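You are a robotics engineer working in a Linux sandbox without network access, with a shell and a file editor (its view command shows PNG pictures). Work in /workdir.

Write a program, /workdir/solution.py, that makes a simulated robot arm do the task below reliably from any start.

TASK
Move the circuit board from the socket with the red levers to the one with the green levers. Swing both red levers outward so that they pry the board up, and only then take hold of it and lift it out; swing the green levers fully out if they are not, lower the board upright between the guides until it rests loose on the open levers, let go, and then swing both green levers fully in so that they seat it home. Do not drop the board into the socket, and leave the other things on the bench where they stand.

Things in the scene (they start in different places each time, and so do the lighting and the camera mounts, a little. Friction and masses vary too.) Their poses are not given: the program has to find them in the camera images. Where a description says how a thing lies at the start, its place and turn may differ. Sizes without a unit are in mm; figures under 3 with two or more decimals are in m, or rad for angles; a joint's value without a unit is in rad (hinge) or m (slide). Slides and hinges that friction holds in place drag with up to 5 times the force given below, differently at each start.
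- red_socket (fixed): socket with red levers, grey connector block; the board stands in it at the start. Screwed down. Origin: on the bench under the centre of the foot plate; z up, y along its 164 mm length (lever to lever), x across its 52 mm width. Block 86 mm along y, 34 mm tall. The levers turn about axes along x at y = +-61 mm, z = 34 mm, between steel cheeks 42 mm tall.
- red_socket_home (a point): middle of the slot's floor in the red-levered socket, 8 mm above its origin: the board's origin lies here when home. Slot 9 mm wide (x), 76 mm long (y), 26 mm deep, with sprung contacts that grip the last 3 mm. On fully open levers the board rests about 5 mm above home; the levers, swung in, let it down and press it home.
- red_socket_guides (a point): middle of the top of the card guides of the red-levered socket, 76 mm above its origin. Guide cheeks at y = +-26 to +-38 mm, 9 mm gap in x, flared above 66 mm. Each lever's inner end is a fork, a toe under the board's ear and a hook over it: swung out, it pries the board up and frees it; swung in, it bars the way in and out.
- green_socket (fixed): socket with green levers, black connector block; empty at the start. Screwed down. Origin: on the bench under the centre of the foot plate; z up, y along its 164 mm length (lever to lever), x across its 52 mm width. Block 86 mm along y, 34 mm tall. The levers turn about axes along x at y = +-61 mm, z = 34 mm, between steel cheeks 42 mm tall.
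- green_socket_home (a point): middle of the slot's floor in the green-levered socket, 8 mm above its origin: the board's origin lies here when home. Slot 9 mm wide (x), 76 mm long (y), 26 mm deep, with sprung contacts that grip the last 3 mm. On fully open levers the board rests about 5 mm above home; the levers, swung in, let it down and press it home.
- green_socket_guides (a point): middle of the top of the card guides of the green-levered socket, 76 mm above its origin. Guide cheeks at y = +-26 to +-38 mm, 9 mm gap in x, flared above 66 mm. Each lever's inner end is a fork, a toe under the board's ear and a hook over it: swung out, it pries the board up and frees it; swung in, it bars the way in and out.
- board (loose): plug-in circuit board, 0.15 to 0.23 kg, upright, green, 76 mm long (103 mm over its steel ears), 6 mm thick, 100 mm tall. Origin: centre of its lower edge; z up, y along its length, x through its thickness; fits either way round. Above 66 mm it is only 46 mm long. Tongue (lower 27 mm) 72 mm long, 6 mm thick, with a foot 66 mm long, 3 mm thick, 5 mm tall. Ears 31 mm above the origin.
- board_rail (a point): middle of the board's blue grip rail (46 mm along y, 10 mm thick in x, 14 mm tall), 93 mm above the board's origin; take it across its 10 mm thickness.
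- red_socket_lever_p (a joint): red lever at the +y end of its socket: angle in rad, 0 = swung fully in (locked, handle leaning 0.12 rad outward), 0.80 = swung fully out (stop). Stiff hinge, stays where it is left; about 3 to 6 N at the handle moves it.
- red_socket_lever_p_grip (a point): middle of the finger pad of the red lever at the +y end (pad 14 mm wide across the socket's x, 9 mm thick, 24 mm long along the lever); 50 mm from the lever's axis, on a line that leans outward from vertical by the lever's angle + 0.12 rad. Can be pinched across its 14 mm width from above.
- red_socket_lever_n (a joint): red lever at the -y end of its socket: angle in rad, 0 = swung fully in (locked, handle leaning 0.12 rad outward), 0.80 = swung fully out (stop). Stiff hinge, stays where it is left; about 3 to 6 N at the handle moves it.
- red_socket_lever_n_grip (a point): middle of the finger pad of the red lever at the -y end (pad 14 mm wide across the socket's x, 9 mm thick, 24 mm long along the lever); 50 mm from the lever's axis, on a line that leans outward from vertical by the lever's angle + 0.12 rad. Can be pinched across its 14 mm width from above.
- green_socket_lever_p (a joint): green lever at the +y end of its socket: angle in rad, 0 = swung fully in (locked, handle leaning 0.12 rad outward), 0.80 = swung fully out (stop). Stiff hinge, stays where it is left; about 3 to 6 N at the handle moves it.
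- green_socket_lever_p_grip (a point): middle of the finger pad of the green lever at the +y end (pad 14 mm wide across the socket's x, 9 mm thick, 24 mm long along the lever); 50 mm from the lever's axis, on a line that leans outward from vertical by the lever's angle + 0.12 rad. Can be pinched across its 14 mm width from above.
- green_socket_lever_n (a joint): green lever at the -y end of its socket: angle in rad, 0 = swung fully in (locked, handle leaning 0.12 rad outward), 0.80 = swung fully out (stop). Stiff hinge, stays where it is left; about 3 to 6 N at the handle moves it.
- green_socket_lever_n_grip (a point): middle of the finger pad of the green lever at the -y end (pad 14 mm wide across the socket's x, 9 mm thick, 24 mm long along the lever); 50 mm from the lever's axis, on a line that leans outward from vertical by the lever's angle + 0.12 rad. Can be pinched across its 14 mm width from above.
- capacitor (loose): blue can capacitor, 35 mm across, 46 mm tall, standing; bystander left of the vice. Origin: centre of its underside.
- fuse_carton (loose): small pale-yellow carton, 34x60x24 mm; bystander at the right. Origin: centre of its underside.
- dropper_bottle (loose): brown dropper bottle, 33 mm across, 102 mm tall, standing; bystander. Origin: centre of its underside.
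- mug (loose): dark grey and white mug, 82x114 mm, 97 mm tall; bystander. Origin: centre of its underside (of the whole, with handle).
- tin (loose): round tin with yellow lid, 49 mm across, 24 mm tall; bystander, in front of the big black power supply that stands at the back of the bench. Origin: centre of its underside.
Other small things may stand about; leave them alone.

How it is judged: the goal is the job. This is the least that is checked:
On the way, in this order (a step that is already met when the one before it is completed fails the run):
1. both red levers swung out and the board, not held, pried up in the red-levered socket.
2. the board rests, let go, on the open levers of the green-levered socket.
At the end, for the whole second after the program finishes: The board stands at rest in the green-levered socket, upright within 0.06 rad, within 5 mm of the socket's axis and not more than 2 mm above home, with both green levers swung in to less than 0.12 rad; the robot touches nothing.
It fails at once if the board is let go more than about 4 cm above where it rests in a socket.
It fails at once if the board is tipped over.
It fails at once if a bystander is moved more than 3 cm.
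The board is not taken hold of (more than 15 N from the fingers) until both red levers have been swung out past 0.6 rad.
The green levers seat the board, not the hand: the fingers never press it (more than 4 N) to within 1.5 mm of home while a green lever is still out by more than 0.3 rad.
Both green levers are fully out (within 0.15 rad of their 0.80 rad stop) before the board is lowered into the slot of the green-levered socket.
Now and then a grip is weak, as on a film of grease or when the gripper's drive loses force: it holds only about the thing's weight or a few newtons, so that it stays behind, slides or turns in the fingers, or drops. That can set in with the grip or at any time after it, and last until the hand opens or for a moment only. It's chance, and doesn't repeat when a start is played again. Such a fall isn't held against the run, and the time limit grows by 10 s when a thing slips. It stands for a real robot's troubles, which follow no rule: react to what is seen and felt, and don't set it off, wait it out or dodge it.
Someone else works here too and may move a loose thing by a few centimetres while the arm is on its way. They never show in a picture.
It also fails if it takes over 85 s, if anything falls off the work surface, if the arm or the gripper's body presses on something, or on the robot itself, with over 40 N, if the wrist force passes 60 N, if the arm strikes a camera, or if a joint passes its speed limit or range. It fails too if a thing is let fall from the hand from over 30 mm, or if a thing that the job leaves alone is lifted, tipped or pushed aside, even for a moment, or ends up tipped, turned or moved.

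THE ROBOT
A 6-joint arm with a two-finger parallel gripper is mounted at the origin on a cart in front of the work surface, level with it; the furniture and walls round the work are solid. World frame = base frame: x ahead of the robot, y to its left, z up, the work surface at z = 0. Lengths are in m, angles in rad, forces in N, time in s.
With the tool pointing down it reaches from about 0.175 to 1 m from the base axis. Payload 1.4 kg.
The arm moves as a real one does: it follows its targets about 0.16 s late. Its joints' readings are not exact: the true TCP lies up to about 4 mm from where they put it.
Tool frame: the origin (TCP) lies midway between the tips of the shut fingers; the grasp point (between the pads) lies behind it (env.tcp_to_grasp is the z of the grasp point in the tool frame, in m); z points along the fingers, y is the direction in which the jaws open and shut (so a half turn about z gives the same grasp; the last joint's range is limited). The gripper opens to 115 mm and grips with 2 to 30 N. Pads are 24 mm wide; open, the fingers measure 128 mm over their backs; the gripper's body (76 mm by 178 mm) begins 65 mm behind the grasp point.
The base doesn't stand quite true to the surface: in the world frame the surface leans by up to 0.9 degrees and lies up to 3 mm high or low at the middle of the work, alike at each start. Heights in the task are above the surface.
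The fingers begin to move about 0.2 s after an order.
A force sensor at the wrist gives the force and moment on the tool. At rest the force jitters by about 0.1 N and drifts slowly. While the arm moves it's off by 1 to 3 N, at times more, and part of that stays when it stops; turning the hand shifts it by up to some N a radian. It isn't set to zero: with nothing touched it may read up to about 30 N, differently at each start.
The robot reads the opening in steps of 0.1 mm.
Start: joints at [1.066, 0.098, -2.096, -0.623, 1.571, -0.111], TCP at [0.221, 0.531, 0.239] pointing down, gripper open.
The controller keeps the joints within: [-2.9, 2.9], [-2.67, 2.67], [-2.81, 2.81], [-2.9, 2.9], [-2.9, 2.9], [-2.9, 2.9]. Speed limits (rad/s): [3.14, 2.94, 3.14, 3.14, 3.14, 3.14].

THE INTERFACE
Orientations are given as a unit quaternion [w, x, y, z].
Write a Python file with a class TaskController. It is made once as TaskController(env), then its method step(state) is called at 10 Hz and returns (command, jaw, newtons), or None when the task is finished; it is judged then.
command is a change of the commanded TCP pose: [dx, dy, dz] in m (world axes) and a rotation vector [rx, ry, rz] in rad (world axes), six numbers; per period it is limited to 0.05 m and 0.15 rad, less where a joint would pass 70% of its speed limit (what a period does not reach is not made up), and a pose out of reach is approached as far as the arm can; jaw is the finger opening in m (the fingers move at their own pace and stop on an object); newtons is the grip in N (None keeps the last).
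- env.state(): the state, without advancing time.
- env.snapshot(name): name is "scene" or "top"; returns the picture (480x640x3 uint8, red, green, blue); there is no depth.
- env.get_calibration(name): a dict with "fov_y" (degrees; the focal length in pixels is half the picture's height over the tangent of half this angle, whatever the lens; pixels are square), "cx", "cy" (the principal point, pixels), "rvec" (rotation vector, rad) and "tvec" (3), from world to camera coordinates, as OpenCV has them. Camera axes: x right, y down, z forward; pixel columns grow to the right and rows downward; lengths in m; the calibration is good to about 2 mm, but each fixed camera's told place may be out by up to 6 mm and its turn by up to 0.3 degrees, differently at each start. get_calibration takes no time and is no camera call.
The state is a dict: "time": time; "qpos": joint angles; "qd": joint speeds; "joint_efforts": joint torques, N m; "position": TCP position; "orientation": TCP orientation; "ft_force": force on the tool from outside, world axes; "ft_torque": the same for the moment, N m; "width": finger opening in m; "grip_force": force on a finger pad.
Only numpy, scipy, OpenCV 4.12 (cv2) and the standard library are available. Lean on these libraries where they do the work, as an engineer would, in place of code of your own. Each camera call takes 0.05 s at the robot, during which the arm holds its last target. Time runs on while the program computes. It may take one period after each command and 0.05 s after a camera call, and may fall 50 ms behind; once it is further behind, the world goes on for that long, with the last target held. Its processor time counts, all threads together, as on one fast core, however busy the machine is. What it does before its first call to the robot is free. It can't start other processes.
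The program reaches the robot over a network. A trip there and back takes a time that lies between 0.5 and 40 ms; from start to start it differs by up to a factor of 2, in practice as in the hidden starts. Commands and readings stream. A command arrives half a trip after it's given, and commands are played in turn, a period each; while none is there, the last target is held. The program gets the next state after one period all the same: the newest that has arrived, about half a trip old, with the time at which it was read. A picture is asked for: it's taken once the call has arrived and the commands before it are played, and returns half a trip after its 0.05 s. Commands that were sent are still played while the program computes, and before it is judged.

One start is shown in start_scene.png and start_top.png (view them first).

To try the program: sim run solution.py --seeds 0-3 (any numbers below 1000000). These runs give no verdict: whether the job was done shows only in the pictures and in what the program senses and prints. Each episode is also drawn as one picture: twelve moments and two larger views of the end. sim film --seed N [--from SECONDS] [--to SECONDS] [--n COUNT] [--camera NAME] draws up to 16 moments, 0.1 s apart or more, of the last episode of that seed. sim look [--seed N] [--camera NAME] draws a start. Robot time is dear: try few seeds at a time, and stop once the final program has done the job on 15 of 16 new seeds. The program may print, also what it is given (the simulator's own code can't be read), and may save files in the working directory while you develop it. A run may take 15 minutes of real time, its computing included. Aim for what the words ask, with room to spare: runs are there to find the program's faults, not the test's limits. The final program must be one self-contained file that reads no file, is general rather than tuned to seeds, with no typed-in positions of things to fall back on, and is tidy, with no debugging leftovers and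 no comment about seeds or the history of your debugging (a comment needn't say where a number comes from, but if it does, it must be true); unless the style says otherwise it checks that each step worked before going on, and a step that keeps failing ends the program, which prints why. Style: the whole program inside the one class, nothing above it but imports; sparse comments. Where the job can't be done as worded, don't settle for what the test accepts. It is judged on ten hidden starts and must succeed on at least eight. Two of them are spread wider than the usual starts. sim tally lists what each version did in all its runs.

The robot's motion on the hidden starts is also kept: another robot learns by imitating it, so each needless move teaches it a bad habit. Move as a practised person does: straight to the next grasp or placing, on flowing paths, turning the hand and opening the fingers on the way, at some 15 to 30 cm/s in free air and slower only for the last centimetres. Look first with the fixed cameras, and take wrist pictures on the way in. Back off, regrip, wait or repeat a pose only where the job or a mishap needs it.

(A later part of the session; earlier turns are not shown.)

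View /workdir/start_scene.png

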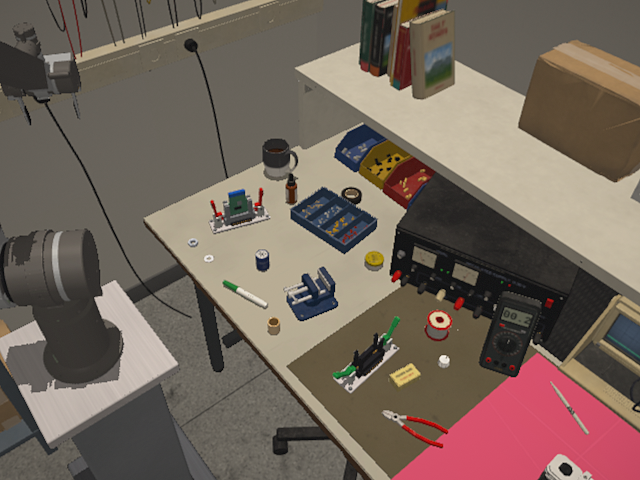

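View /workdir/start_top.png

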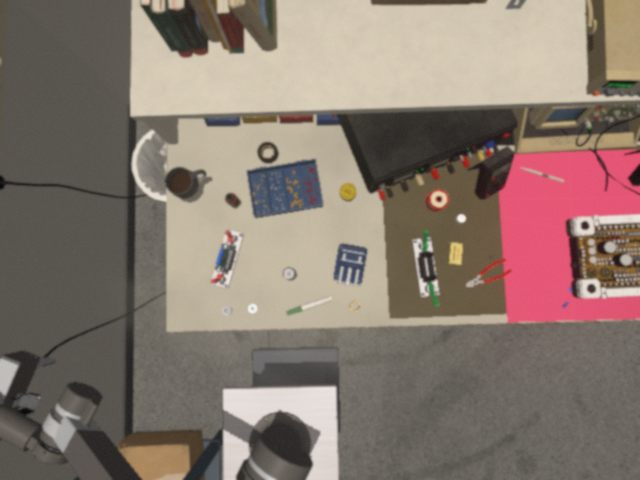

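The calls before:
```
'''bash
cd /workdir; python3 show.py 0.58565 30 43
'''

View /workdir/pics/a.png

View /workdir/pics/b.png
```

```text
30.07 c   -0.0    0.0  126.0 p   -0.2    0.1  133.9 F   0.0   0.0   0.0 M  0.00  0.00  0.00 w 0 9.9 g 30 
30.18 c   -0.0    0.0  123.0 p   -0.2    0.1  130.9 F  -0.1   0.0   0.2 M  0.00  0.01  0.00 w 0 9.9 g 30 
30.27 c   -0.0    0.0  120.0 p   -0.1    0.1  127.9 F   0.2   0.1   0.1 M -0.01 -0.00  0.00 w 0 9.9 g 30 
30.38 c   -0.0    0.0  120.0 p   -0.0    0.0  124.9 F   0.4   0.1  -0.1 M -0.01  0.00 -0.00 w 0 9.9 g 30 
30.48 c   -0.0    0.0  118.5 p    0.1    0.0  121.9 F   0.2  -0.1  -0.4 M -0.01 -0.00 -0.00 w 0 9.9 g 30 
30.57 c   -0.0    0.0  117.0 p    0.2    0.2  120.2 F   0.1   0.1   0.0 M  0.01 -0.01  0.00 w 0 9.9 g 30 
30.68 c   -0.0    0.0  115.5 p    0.0   -0.1  119.7 F   0.2   0.0   0.2 M -0.00 -0.01 -0.00 w 0 9.9 g 30 
30.77 c   -0.0    0.0  114.0 p   -0.0   -0.3  118.6 F  -0.0   0.1   0.3 M -0.00  0.00 -0.01 w 0 9.9 g 30 
30.88 c   -0.0    0.0  112.5 p    0.1   -0.1  116.9 F   0.1   0.1   0.0 M  0.00  0.00 -0.00 w 0 9.9 g 30 
30.98 c   -0.0    0.0  111.0 p    0.1   -0.0  115.2 F  -0.1   0.2  -0.2 M  0.00  0.00  0.00 w 0 9.9 g 30 
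31.07 c   -0.0    0.0  109.5 p    0.1   -0.0  113.6 F  -0.0  -0.0  -0.2 M  0.00  0.00 -0.00 w 0 9.9 g 30 
31.18 c   -0.0    0.0  108.0 p    0.1   -0.0  112.2 F  -0.2   0.1   0.1 M  0.00  0.01 -0.00 w 0 9.9 g 30 
31.27 c   -0.0    0.0  106.5 p    0.1   -0.1  110.7 F  -0.2   0.0   0.0 M -0.00  0.01  0.01 w 0 9.9 g 30 
31.38 c   -0.0    0.0  105.0 p    0.1   -0.0  109.2 F  -0.2   0.3  -0.1 M  0.00  0.01 -0.01 w 0 9.9 g 30 
31.48 c   -0.0    0.0  103.5 p    0.1   -0.0  107.7 F  -0.0   0.0   0.1 M -0.00  0.01 -0.01 w 0 9.9 g 30 
31.57 c   -0.0    0.0  102.0 p    0.1   -0.0  106.2 F  -0.4   0.1   0.0 M  0.00  0.01  0.00 w 0 9.9 g 30 
31.68 c   -0.0    0.0  100.5 p    0.1   -0.1  104.7 F  -0.1   0.4   0.4 M  0.00  0.00  0.00 w 0 9.9 g 30 
31.77 c   -0.0    0.0   99.0 p    0.1   -0.0  103.2 F  -0.2   0.2   0.0 M -0.00  0.01 -0.00 w 0 9.9 g 30 
31.88 c   -0.0    0.0   97.5 p    0.1   -0.0  101.7 F  -0.3   0.1   0.1 M  0.04  0.01  0.01 w 0 9.9 g 30 
31.98 c   -0.0    0.0   96.0 p    0.1   -0.0  100.2 F  -0.2   0.2   0.1 M  0.02  0.01  0.00 w 0 9.9 g 30 
32.08 c   -0.0    0.0   94.5 p    0.1    0.0   98.7 F  -0.3   0.2   0.2 M  0.03  0.01  0.00 w 0 9.9 g 30 
32.17 c   -0.0    0.0   93.0 p    0.1    0.0   97.2 F  -0.3   0.4  -0.0 M  0.05  0.01  0.00 w 0 9.9 g 30 
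32.27 c   -0.0    0.0   91.5 p    0.1   -0.0   95.7 F  -0.3   0.3  -0.1 M  0.05  0.00  0.00 w 0 9.9 g 30 
32.38 c   -0.0    0.0   90.0 p    0.1   -0.0   94.2 F  -0.1   0.2  -0.1 M  0.04  0.00 -0.00 w 0 9.9 g 30 
32.48 c   -0.2   -0.6   93.4 p   -0.2   -0.6   93.4 F   0.7   1.5   6.3 M  0.24 -0.16  0.01 w 42 9.9 g 30 
32.58 c   -0.2   -0.6   93.4 p   -0.2   -0.8   92.5 F   0.5   0.2   6.4 M -0.03 -0.16  0.01 w 42 9.9 g 30 hold
32.67 c   -0.2   -0.6   93.4 p   -0.1   -0.7   92.5 F   0.1  -0.8   4.5 M -0.18 -0.00 -0.00 w 42 9.9 g 30 hold
32.77 c   -0.2   -3.8   92.1 p    0.3   -0.1   92.4 F  -0.0   0.1   2.2 M -0.01 -0.00  0.00 w 42 19.6 g 0 move
32.98 c   -0.2  -13.3   88.4 p    0.2   -0.4   93.2 F  -0.1   0.4   2.0 M -0.01  0.00  0.00 w 42 41.1 g 0 move
33.08 c   -0.2  -29.3   82.3 p   -0.1   -2.9   93.8 F  -0.2   0.8   2.4 M  0.01  0.01 -0.00 w 42 41.8 g 0 move
33.17 c   -0.1  -51.5   73.7 p   -0.3  -10.1   92.1 F   0.3   0.9   2.6 M  0.03  0.00 -0.00 w 42 42.0 g 0 move
33.27 c   -0.1  -73.7   65.1 p   -0.4  -23.4   86.8 F  -0.9   0.3   2.9 M  0.02  0.00  0.00 w 42 42.0 g 0 move
33.38 c   -0.0  -89.6   58.9 p   -0.4  -42.3   79.0 F  -0.4   0.3   2.4 M  0.01 -0.00  0.00 w 42 42.0 g 0 move
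33.48 c   -0.0  -99.2   55.2 p   -0.4  -63.7   70.1 F  -0.2   0.9   2.0 M -0.03  0.00 -0.00 w 42 42.0 g 0 move
33.58 c   -0.0 -102.4   54.0 p   -0.3  -82.2   62.0 F   0.1   0.1   1.8 M -0.05  0.01 -0.00 w 42 42.0 g 0 move
33.67 c   -0.0 -102.4   54.0 p    0.1  -94.6   56.4 F   0.3  -0.8   2.2 M -0.07  0.00  0.00 w 0 42.0 g 0 swing/pinch
33.77 c   -0.0 -102.4   54.0 p    0.3 -100.4   53.9 F   0.3  -0.6   2.2 M -0.04  0.01  0.00 w 0 42.0 g 0 swing/pinch
33.88 c   -0.0 -102.4   54.0 p    0.4 -101.6   53.9 F   0.1  -0.2   2.5 M -0.03 -0.00  0.00 w 0 42.0 g 0 swing/pinch
33.98 c   -0.0 -102.4   54.0 p    0.4 -101.5   54.0 F  -0.0   0.2   2.4 M -0.02 -0.00  0.00 w 0 32.1 g 0 swing/pinch
34.08 c   -0.0 -102.4   54.0 p    0.3 -101.7   54.3 F  -0.1   0.0   2.1 M -0.03 -0.01  0.00 w 0 17.0 g 0 swing/pinch
34.17 c   -0.2 -101.3   55.2 p   -0.3 -101.7   54.5 F  -3.3   0.7   0.2 M  0.10  0.60  0.01 w 0 14.0 g 4 a 0.79 L 1.2 swing
34.27 c   -0.4  -99.2   57.5 p   -0.3 -101.7   54.5 F  -3.8   1.1   0.3 M  0.19  0.71  0.02 w 0 13.9 g 14 a 0.79 L 0.9 swing
34.38 c   -0.7  -95.8   60.7 p   -0.2 -101.6   54.7 F  -6.3  -4.2  -7.7 M -0.85  1.18  0.08 w 0 13.9 g 14 a 0.78 L 10.4 swing
34.48 c   -1.0  -92.1   63.6 p   -0.2 -100.5   56.0 F  -6.5  -7.2  -9.9 M -1.47  1.22  0.08 w 0 13.9 g 16 a 0.75 L 13.9 swing
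34.58 c   -1.3  -88.1   66.2 p   -0.2  -98.0   58.7 F  -5.8  -8.5  -9.3 M -1.61  1.12  0.06 w 0 13.9 g 18 a 0.68 L 14.2 swing
34.67 c   -1.6  -83.9   68.3 p   -0.2  -94.7   61.9 F  -5.0  -8.5  -9.8 M -1.64  0.98  0.04 w 0 13.9 g 19 a 0.59 L 14.3 swing
34.77 c   -1.8  -79.5   70.0 p   -0.2  -91.2   64.9 F  -4.2  -8.8  -9.7 M -1.76  0.84  0.03 w 0 13.9 g 19 a 0.50 L 14.0 swing
34.88 c   -2.0  -75.0   71.4 p   -0.2  -87.4   67.5 F  -3.9 -10.1  -8.4 M -1.90  0.72  0.00 w 0 13.9 g 18 a 0.42 L 14.0 swing
34.98 c   -2.2  -71.5   72.1 p   -0.3  -83.6   69.9 F  -3.0 -10.8  -7.6 M -1.98  0.55 -0.01 w 0 13.9 g 18 a 0.33 L 13.9 swing
35.08 c   -2.3  -69.3   72.3 p   -0.3  -79.7   71.8 F  -2.0 -11.2  -6.2 M -2.09  0.40 -0.01 w 0 13.9 g 18 a 0.25 L 13.4 swing
35.17 c   -2.3  -68.0   72.3 p   -0.3  -76.2   73.3 F  -1.2 -11.3  -5.4 M -2.15  0.27 -0.01 w 0 13.9 g 18 a 0.18 L 12.9 swing
35.27 c   -2.4  -66.9   72.3 p   -0.3  -73.7   74.2 F  -0.9 -11.6  -4.9 M -2.20  0.18 -0.01 w 0 13.9 g 18 a 0.13 L 12.9 swing
35.38 c   -2.4  -65.9   72.2 p   -0.3  -72.3   74.6 F  -0.6 -11.9  -3.9 M -2.25  0.08 -0.00 w 0 13.8 g 18 a 0.11 L 12.8 swing
35.48 c   -2.4  -64.8   72.2 p   -0.4  -71.4   74.8 F   0.1 -12.1  -3.1 M -2.30 -0.01 -0.01 w 0 13.8 g 18 a 0.09 L 12.8 swing
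35.58 c   -2.4  -63.7   72.2 p   -0.4  -70.6   75.1 F   0.7 -12.2  -2.7 M -2.34 -0.06 -0.01 w 0 13.8 g 18 a 0.08 L 12.8 swing
35.67 c   -2.3  -62.7   72.1 p   -0.4  -69.8   75.2 F   0.8 -12.5  -1.9 M -2.40 -0.09  0.01 w 0 13.8 g 18 a 0.06 L 12.9 swing
35.77 c   -2.3  -61.6   72.1 p   -0.4  -68.9   75.4 F   1.0 -13.0  -1.4 M -2.46 -0.12 -0.01 w 0 13.8 g 18 a 0.05 L 13.3 swing
35.88 c   -2.3  -60.6   72.1 p   -0.4  -68.1   75.6 F   0.6 -12.9  -1.1 M -2.45 -0.14  0.00 w 0 13.8 g 18 a 0.03 L 13.1 swing
35.98 c   -2.2  -59.5   72.0 p   -0.4  -67.2   75.8 F   0.8 -13.0  -0.5 M -2.47 -0.16  0.01 w 0 13.8 g 18 a 0.01 L 13.1 swing
36.08 c   -2.2  -58.5   71.9 p   -0.4  -66.3   75.9 F   1.2 -13.4   0.1 M -2.54 -0.18  0.01 w 0 13.8 g 18 a -0.00 L 13.4 swing
36.17 c   -2.1  -57.4   71.9 p   -0.4  -65.5   76.1 F   1.2 -13.6   0.3 M -2.58 -0.19 -0.01 w 0 13.8 g 18 a -0.02 L 13.5 swing
36.27 c   -2.1  -56.4   71.8 p   -0.4  -64.6   76.2 F   1.3 -13.8   0.8 M -2.62 -0.21 -0.01 w 0 13.8 g 18 a -0.03 L 13.7 swing
36.38 c   -2.0  -55.4   71.7 p   -0.4  -63.7   76.3 F   1.4 -13.8   1.5 M -2.63 -0.21 -0.00 w 0 13.8 g 18 a -0.05 L 13.6 swing
36.48 c   -1.9  -54.3   71.6 p   -0.4  -62.8   76.4 F   1.5 -13.6   1.9 M -2.60 -0.24 -0.01 w 0 13.8 g 18 a -0.06 L 13.5 swing
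36.58 c   -1.9  -53.3   71.5 p   -0.4  -61.9   76.5 F   1.4 -13.6   2.2 M -2.60 -0.23  0.00 w 0 13.8 g 18 a -0.08 L 13.4 swing
36.67 c   -1.8  -52.3   71.4 p   -0.4  -61.0   76.5 F   1.2 -13.6   2.8 M -2.61 -0.25  0.00 w 0 13.8 g 18 a -0.10 L 13.4 swing
36.77 c   -1.8  -51.2   71.2 p   -0.3  -60.2   76.6 F   0.6 -16.6   0.2 M -3.07 -0.08  0.02 w 0 13.8 g 18 a -0.11 L 16.4 swing
36.88 c   -1.8  -51.2   71.2 p   -0.3  -59.8   76.7 F  -1.0 -22.2  -4.2 M -4.06  0.24 -0.01 w 42 13.8 g 20 swing/hold
36.98 c   -1.8  -48.0   70.8 p   -0.2  -59.5   76.7 F  -1.7 -25.9  -6.0 M -4.65  0.38 -0.01 w 42 13.8 g 20 move
37.18 c   -1.6  -38.3   69.7 p   -0.4  -53.3   72.9 F   0.4   0.1   1.6 M -0.00 -0.01  0.01 w 42 24.7 g 0 move
37.28 c   -1.5  -22.1   67.9 p   -0.7  -49.4   71.3 F   0.1   0.3   1.9 M -0.04 -0.00  0.00 w 42 38.5 g 0 move
37.38 c   -1.2    0.5   65.4 p   -1.5  -42.6   70.8 F   0.4  -0.7   2.4 M -0.06 -0.00  0.01 w 42 41.6 g 0 move
37.48 c   -1.0   25.6   62.6 p   -1.6  -29.1   69.3 F  -0.0  -0.5   2.6 M -0.06  0.00 -0.01 w 42 42.0 g 0 move
37.58 c   -0.7   50.7   59.8 p   -1.4   -9.6   67.1 F  -0.1  -0.0   2.2 M -0.04  0.00  0.00 w 42 42.0 g 0 move
37.68 c   -0.4   73.3   57.3 p   -1.1   14.1   64.4 F   0.5  -0.5   2.0 M -0.03  0.00  0.00 w 42 42.0 g 0 move
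37.78 c   -0.3   89.4   55.4 p   -0.6   39.1   61.7 F   0.1  -0.4   2.9 M -0.01  0.00  0.00 w 42 42.0 g 0 move
37.88 c   -0.2   99.1   54.4 p   -0.2   62.7   59.0 F  -0.1   0.8   2.3 M  0.00  0.00  0.00 w 42 42.0 g 0 move
37.98 c   -0.1  102.4   54.0 p    0.3   81.9   56.9 F   0.1   0.9   2.2 M  0.01  0.00  0.01 w 42 42.0 g 0 move
38.08 c   -0.1  102.4   54.0 p    0.5   94.6   55.5 F  -0.2   0.0   2.3 M  0.02  0.00  0.01 w 0 42.0 g 0 swing/pinch
38.18 c   -0.1  102.4   54.0 p    0.2  100.3   55.0 F  -0.2   0.4   2.3 M  0.00  0.01  0.01 w 0 42.0 g 0 swing/pinch
38.28 c   -0.1  102.4   54.0 p   -0.3  101.3   54.9 F  -0.3  -0.0   2.4 M -0.02  0.01  0.01 w 0 42.0 g 0 swing/pinch
38.38 c   -0.1  102.4   54.0 p   -0.5  101.2   55.1 F  -0.2  -0.3   2.2 M -0.02  0.01 -0.00 w 0 32.1 g 0 swing/pinch
38.48 c   -0.1  102.4   54.0 p   -0.3  101.5   55.0 F  -0.1  -0.0   2.3 M -0.02  0.01  0.00 w 0 17.0 g 0 swing/pinch
38.58 c    0.1  101.5   55.3 p    0.3  101.5   54.8 F   4.0  -0.9   5.8 M -0.16 -0.77  0.00 w 0 14.0 g 4 a 0.78 L -3.2 swing
38.68 c    0.3   99.5   57.7 p    0.3  101.5   54.8 F   4.1  -1.6   5.3 M -0.29 -0.78  0.00 w 0 13.9 g 14 a 0.78 L -3.3 swing
38.78 c    0.3   95.7   60.6 p    0.4  101.6   54.9 F  -0.1  -8.8  -5.4 M -1.56  0.11 -0.10 w 0 13.9 g 14 a 0.78 L 0.6 swing
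38.88 c    0.2   91.5   63.1 p    0.6  101.2   55.5 F  -3.4  -8.1 -12.5 M -1.38  0.66 -0.13 w 0 13.9 g 14 a 0.76 L 6.4 swing
38.98 c    0.1   87.5   65.6 p    0.6  100.1   57.1 F  -2.2   1.3  -5.6 M  0.34  0.44 -0.07 w 0 13.9 g 14 a 0.73 L 6.9 swing
39.08 c    0.1   83.7   68.2 p    0.5   97.4   59.6 F   0.7  11.3   3.5 M  2.15 -0.09 -0.02 w 0 13.9 g 14 a 0.66 L 7.3 swing
39.18 c    0.2   79.8   70.6 p    0.4   93.7   62.5 F   2.3  13.5   5.7 M  2.44 -0.40  0.01 w 0 13.9 g 14 a 0.57 L 8.3 swing
39.28 c    0.4   75.6   72.4 p    0.4   89.6   65.2 F   2.2  11.4   3.6 M  2.10 -0.32 -0.01 w 0 13.9 g 15 a 0.48 L 8.8 swing
39.38 c    0.4   72.3   73.5 p    0.4   85.3   67.8 F   0.6   9.0   2.2 M  1.71 -0.15 -0.02 w 0 13.9 g 15 a 0.38 L 8.0 swing
39.48 c    0.5   70.2   74.1 p    0.3   81.0   70.0 F   0.8   8.1   1.6 M  1.59 -0.14 -0.01 w 0 13.9 g 15 a 0.28 L 7.7 swing
39.58 c    0.5   69.0   74.2 p    0.4   77.1   71.7 F   0.4   6.1  -1.7 M  1.25  0.01 -0.02 w 0 13.9 g 15 a 0.20 L 7.1 swing
39.68 c    0.5   67.9   74.1 p    0.4   74.4   72.9 F  -0.9   4.9  -3.9 M  0.98  0.23 -0.03 w 0 13.9 g 14 a 0.14 L 6.4 swing
39.78 c    0.5   66.8   74.2 p    0.4   72.5   73.5 F   0.6   6.6  -0.6 M  1.25 -0.02 -0.02 w 0 13.9 g 14 a 0.11 L 7.1 swing
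39.88 c    0.6   65.8   74.4 p    0.3   71.0   73.9 F   1.8   8.5   3.2 M  1.58 -0.29 -0.01 w 0 13.9 g 14 a 0.08 L 8.2 swing
39.98 c    0.7   64.8   74.7 p    0.3   69.8   74.2 F   2.3   8.6   4.7 M  1.65 -0.38 -0.01 w 0 13.9 g 15 a 0.05 L 8.1 swing
40.08 c    0.8   63.8   74.9 p    0.3   68.7   74.5 F   1.8   8.5   4.3 M  1.60 -0.30 -0.00 w 0 13.9 g 15 a 0.03 L 8.1 swing
40.18 c    0.9   62.8   75.0 p    0.3   67.7   74.7 F   0.9   8.0   3.1 M  1.52 -0.13 -0.01 w 0 13.9 g 15 a 0.01 L 7.9 swing
40.28 c    0.9   61.7   75.1 p    0.3   66.7   75.0 F   0.1   7.6   2.7 M  1.47 -0.02 -0.00 w 0 13.9 g 15 a -0.01 L 7.5 swing
40.38 c    0.9   60.7   75.2 p    0.4   65.6   75.2 F   0.2   7.5   2.9 M  1.45 -0.01 -0.02 w 0 13.9 g 14 a -0.03 L 7.4 swing
40.48 c    1.0   59.7   75.2 p    0.3   64.5   75.4 F   0.1   7.6   3.0 M  1.45 -0.04 -0.01 w 0 13.9 g 14 a -0.05 L 7.5 swing
40.58 c    1.0   58.6   75.3 p    0.3   63.4   75.5 F   0.4   7.5   3.6 M  1.45 -0.08 -0.01 w 0 13.9 g 15 a -0.07 L 7.5 swing
40.68 c    1.0   57.6   75.3 p    0.3   62.3   75.7 F   0.6   7.4   4.0 M  1.45 -0.12 -0.00 w 0 13.9 g 14 a -0.09 L 7.3 swing
40.78 c    1.1   56.6   75.3 p    0.3   61.2   75.8 F   0.5   7.3   4.3 M  1.44 -0.12 -0.01 w 0 13.9 g 14 a -0.11 L 7.3 swing
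40.88 c    1.2   55.5   75.6 p    0.3   60.3   75.8 F   2.0  12.6   9.7 M  2.37 -0.43 -0.00 w 0 13.9 g 14 a -0.13 L 12.7 swing
40.98 c    1.4   54.5   76.1 p    0.2   60.0   75.8 F   3.6  18.0  15.1 M  3.39 -0.74  0.01 w 0 13.9 g 18 a -0.14 L 18.2 swing
41.08 c    1.4   54.5   76.1 p    0.2   59.8   75.8 F   4.3  22.8  18.2 M  4.25 -0.89  0.02 w 42 13.9 g 21 swing/hold
41.18 c    1.4   54.4   79.4 p    0.2   59.6   75.8 F   3.8  25.1  18.5 M  4.71 -0.80  0.02 w 42 13.9 g 21 move
41.39 c    1.5   54.4   89.4 p    0.4   55.1   77.9 F  -0.4  -0.1   2.1 M -0.02  0.02 -0.00 w 42 24.9 g 0 move
41.49 c    1.7   54.3  106.1 p    0.8   54.4   78.9 F  -0.2  -0.3   1.4 M -0.03  0.01  0.01 w 42 38.5 g 0 move
41.59 c    1.9   54.2  122.8 p    1.9   55.2   84.2 F   0.0   0.4   1.3 M -0.03  0.01  0.01 w 42 41.6 g 0 move
41.69 c    2.0   54.1  132.7 p    2.3   55.3   97.6 F   0.4   0.7   1.5 M -0.02 -0.00  0.00 w 42 42.0 g 0 move
41.79 c    2.0   54.1  136.1 p    1.9   54.2  115.2 F   0.4   0.6   2.0 M -0.03  0.00  0.00 w 42 42.0 g 0 move
41.89 c    2.0   54.1  136.1 p    1.4   53.1  130.0 F  -0.1   0.1   3.3 M -0.03  0.01  0.00 w 42 42.0 g 0 hold
41.99 c    2.0   54.1  136.1 p    1.4   52.9  136.8 F   0.1   0.3   3.1 M -0.01  0.00  0.00 w 42 42.0 g 0 hold
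42.09 c    2.0   54.1  136.1 p    2.0   53.7  137.0 F  -0.2   0.2   1.8 M -0.01 -0.01 -0.00 w 42 42.0 g 0
```

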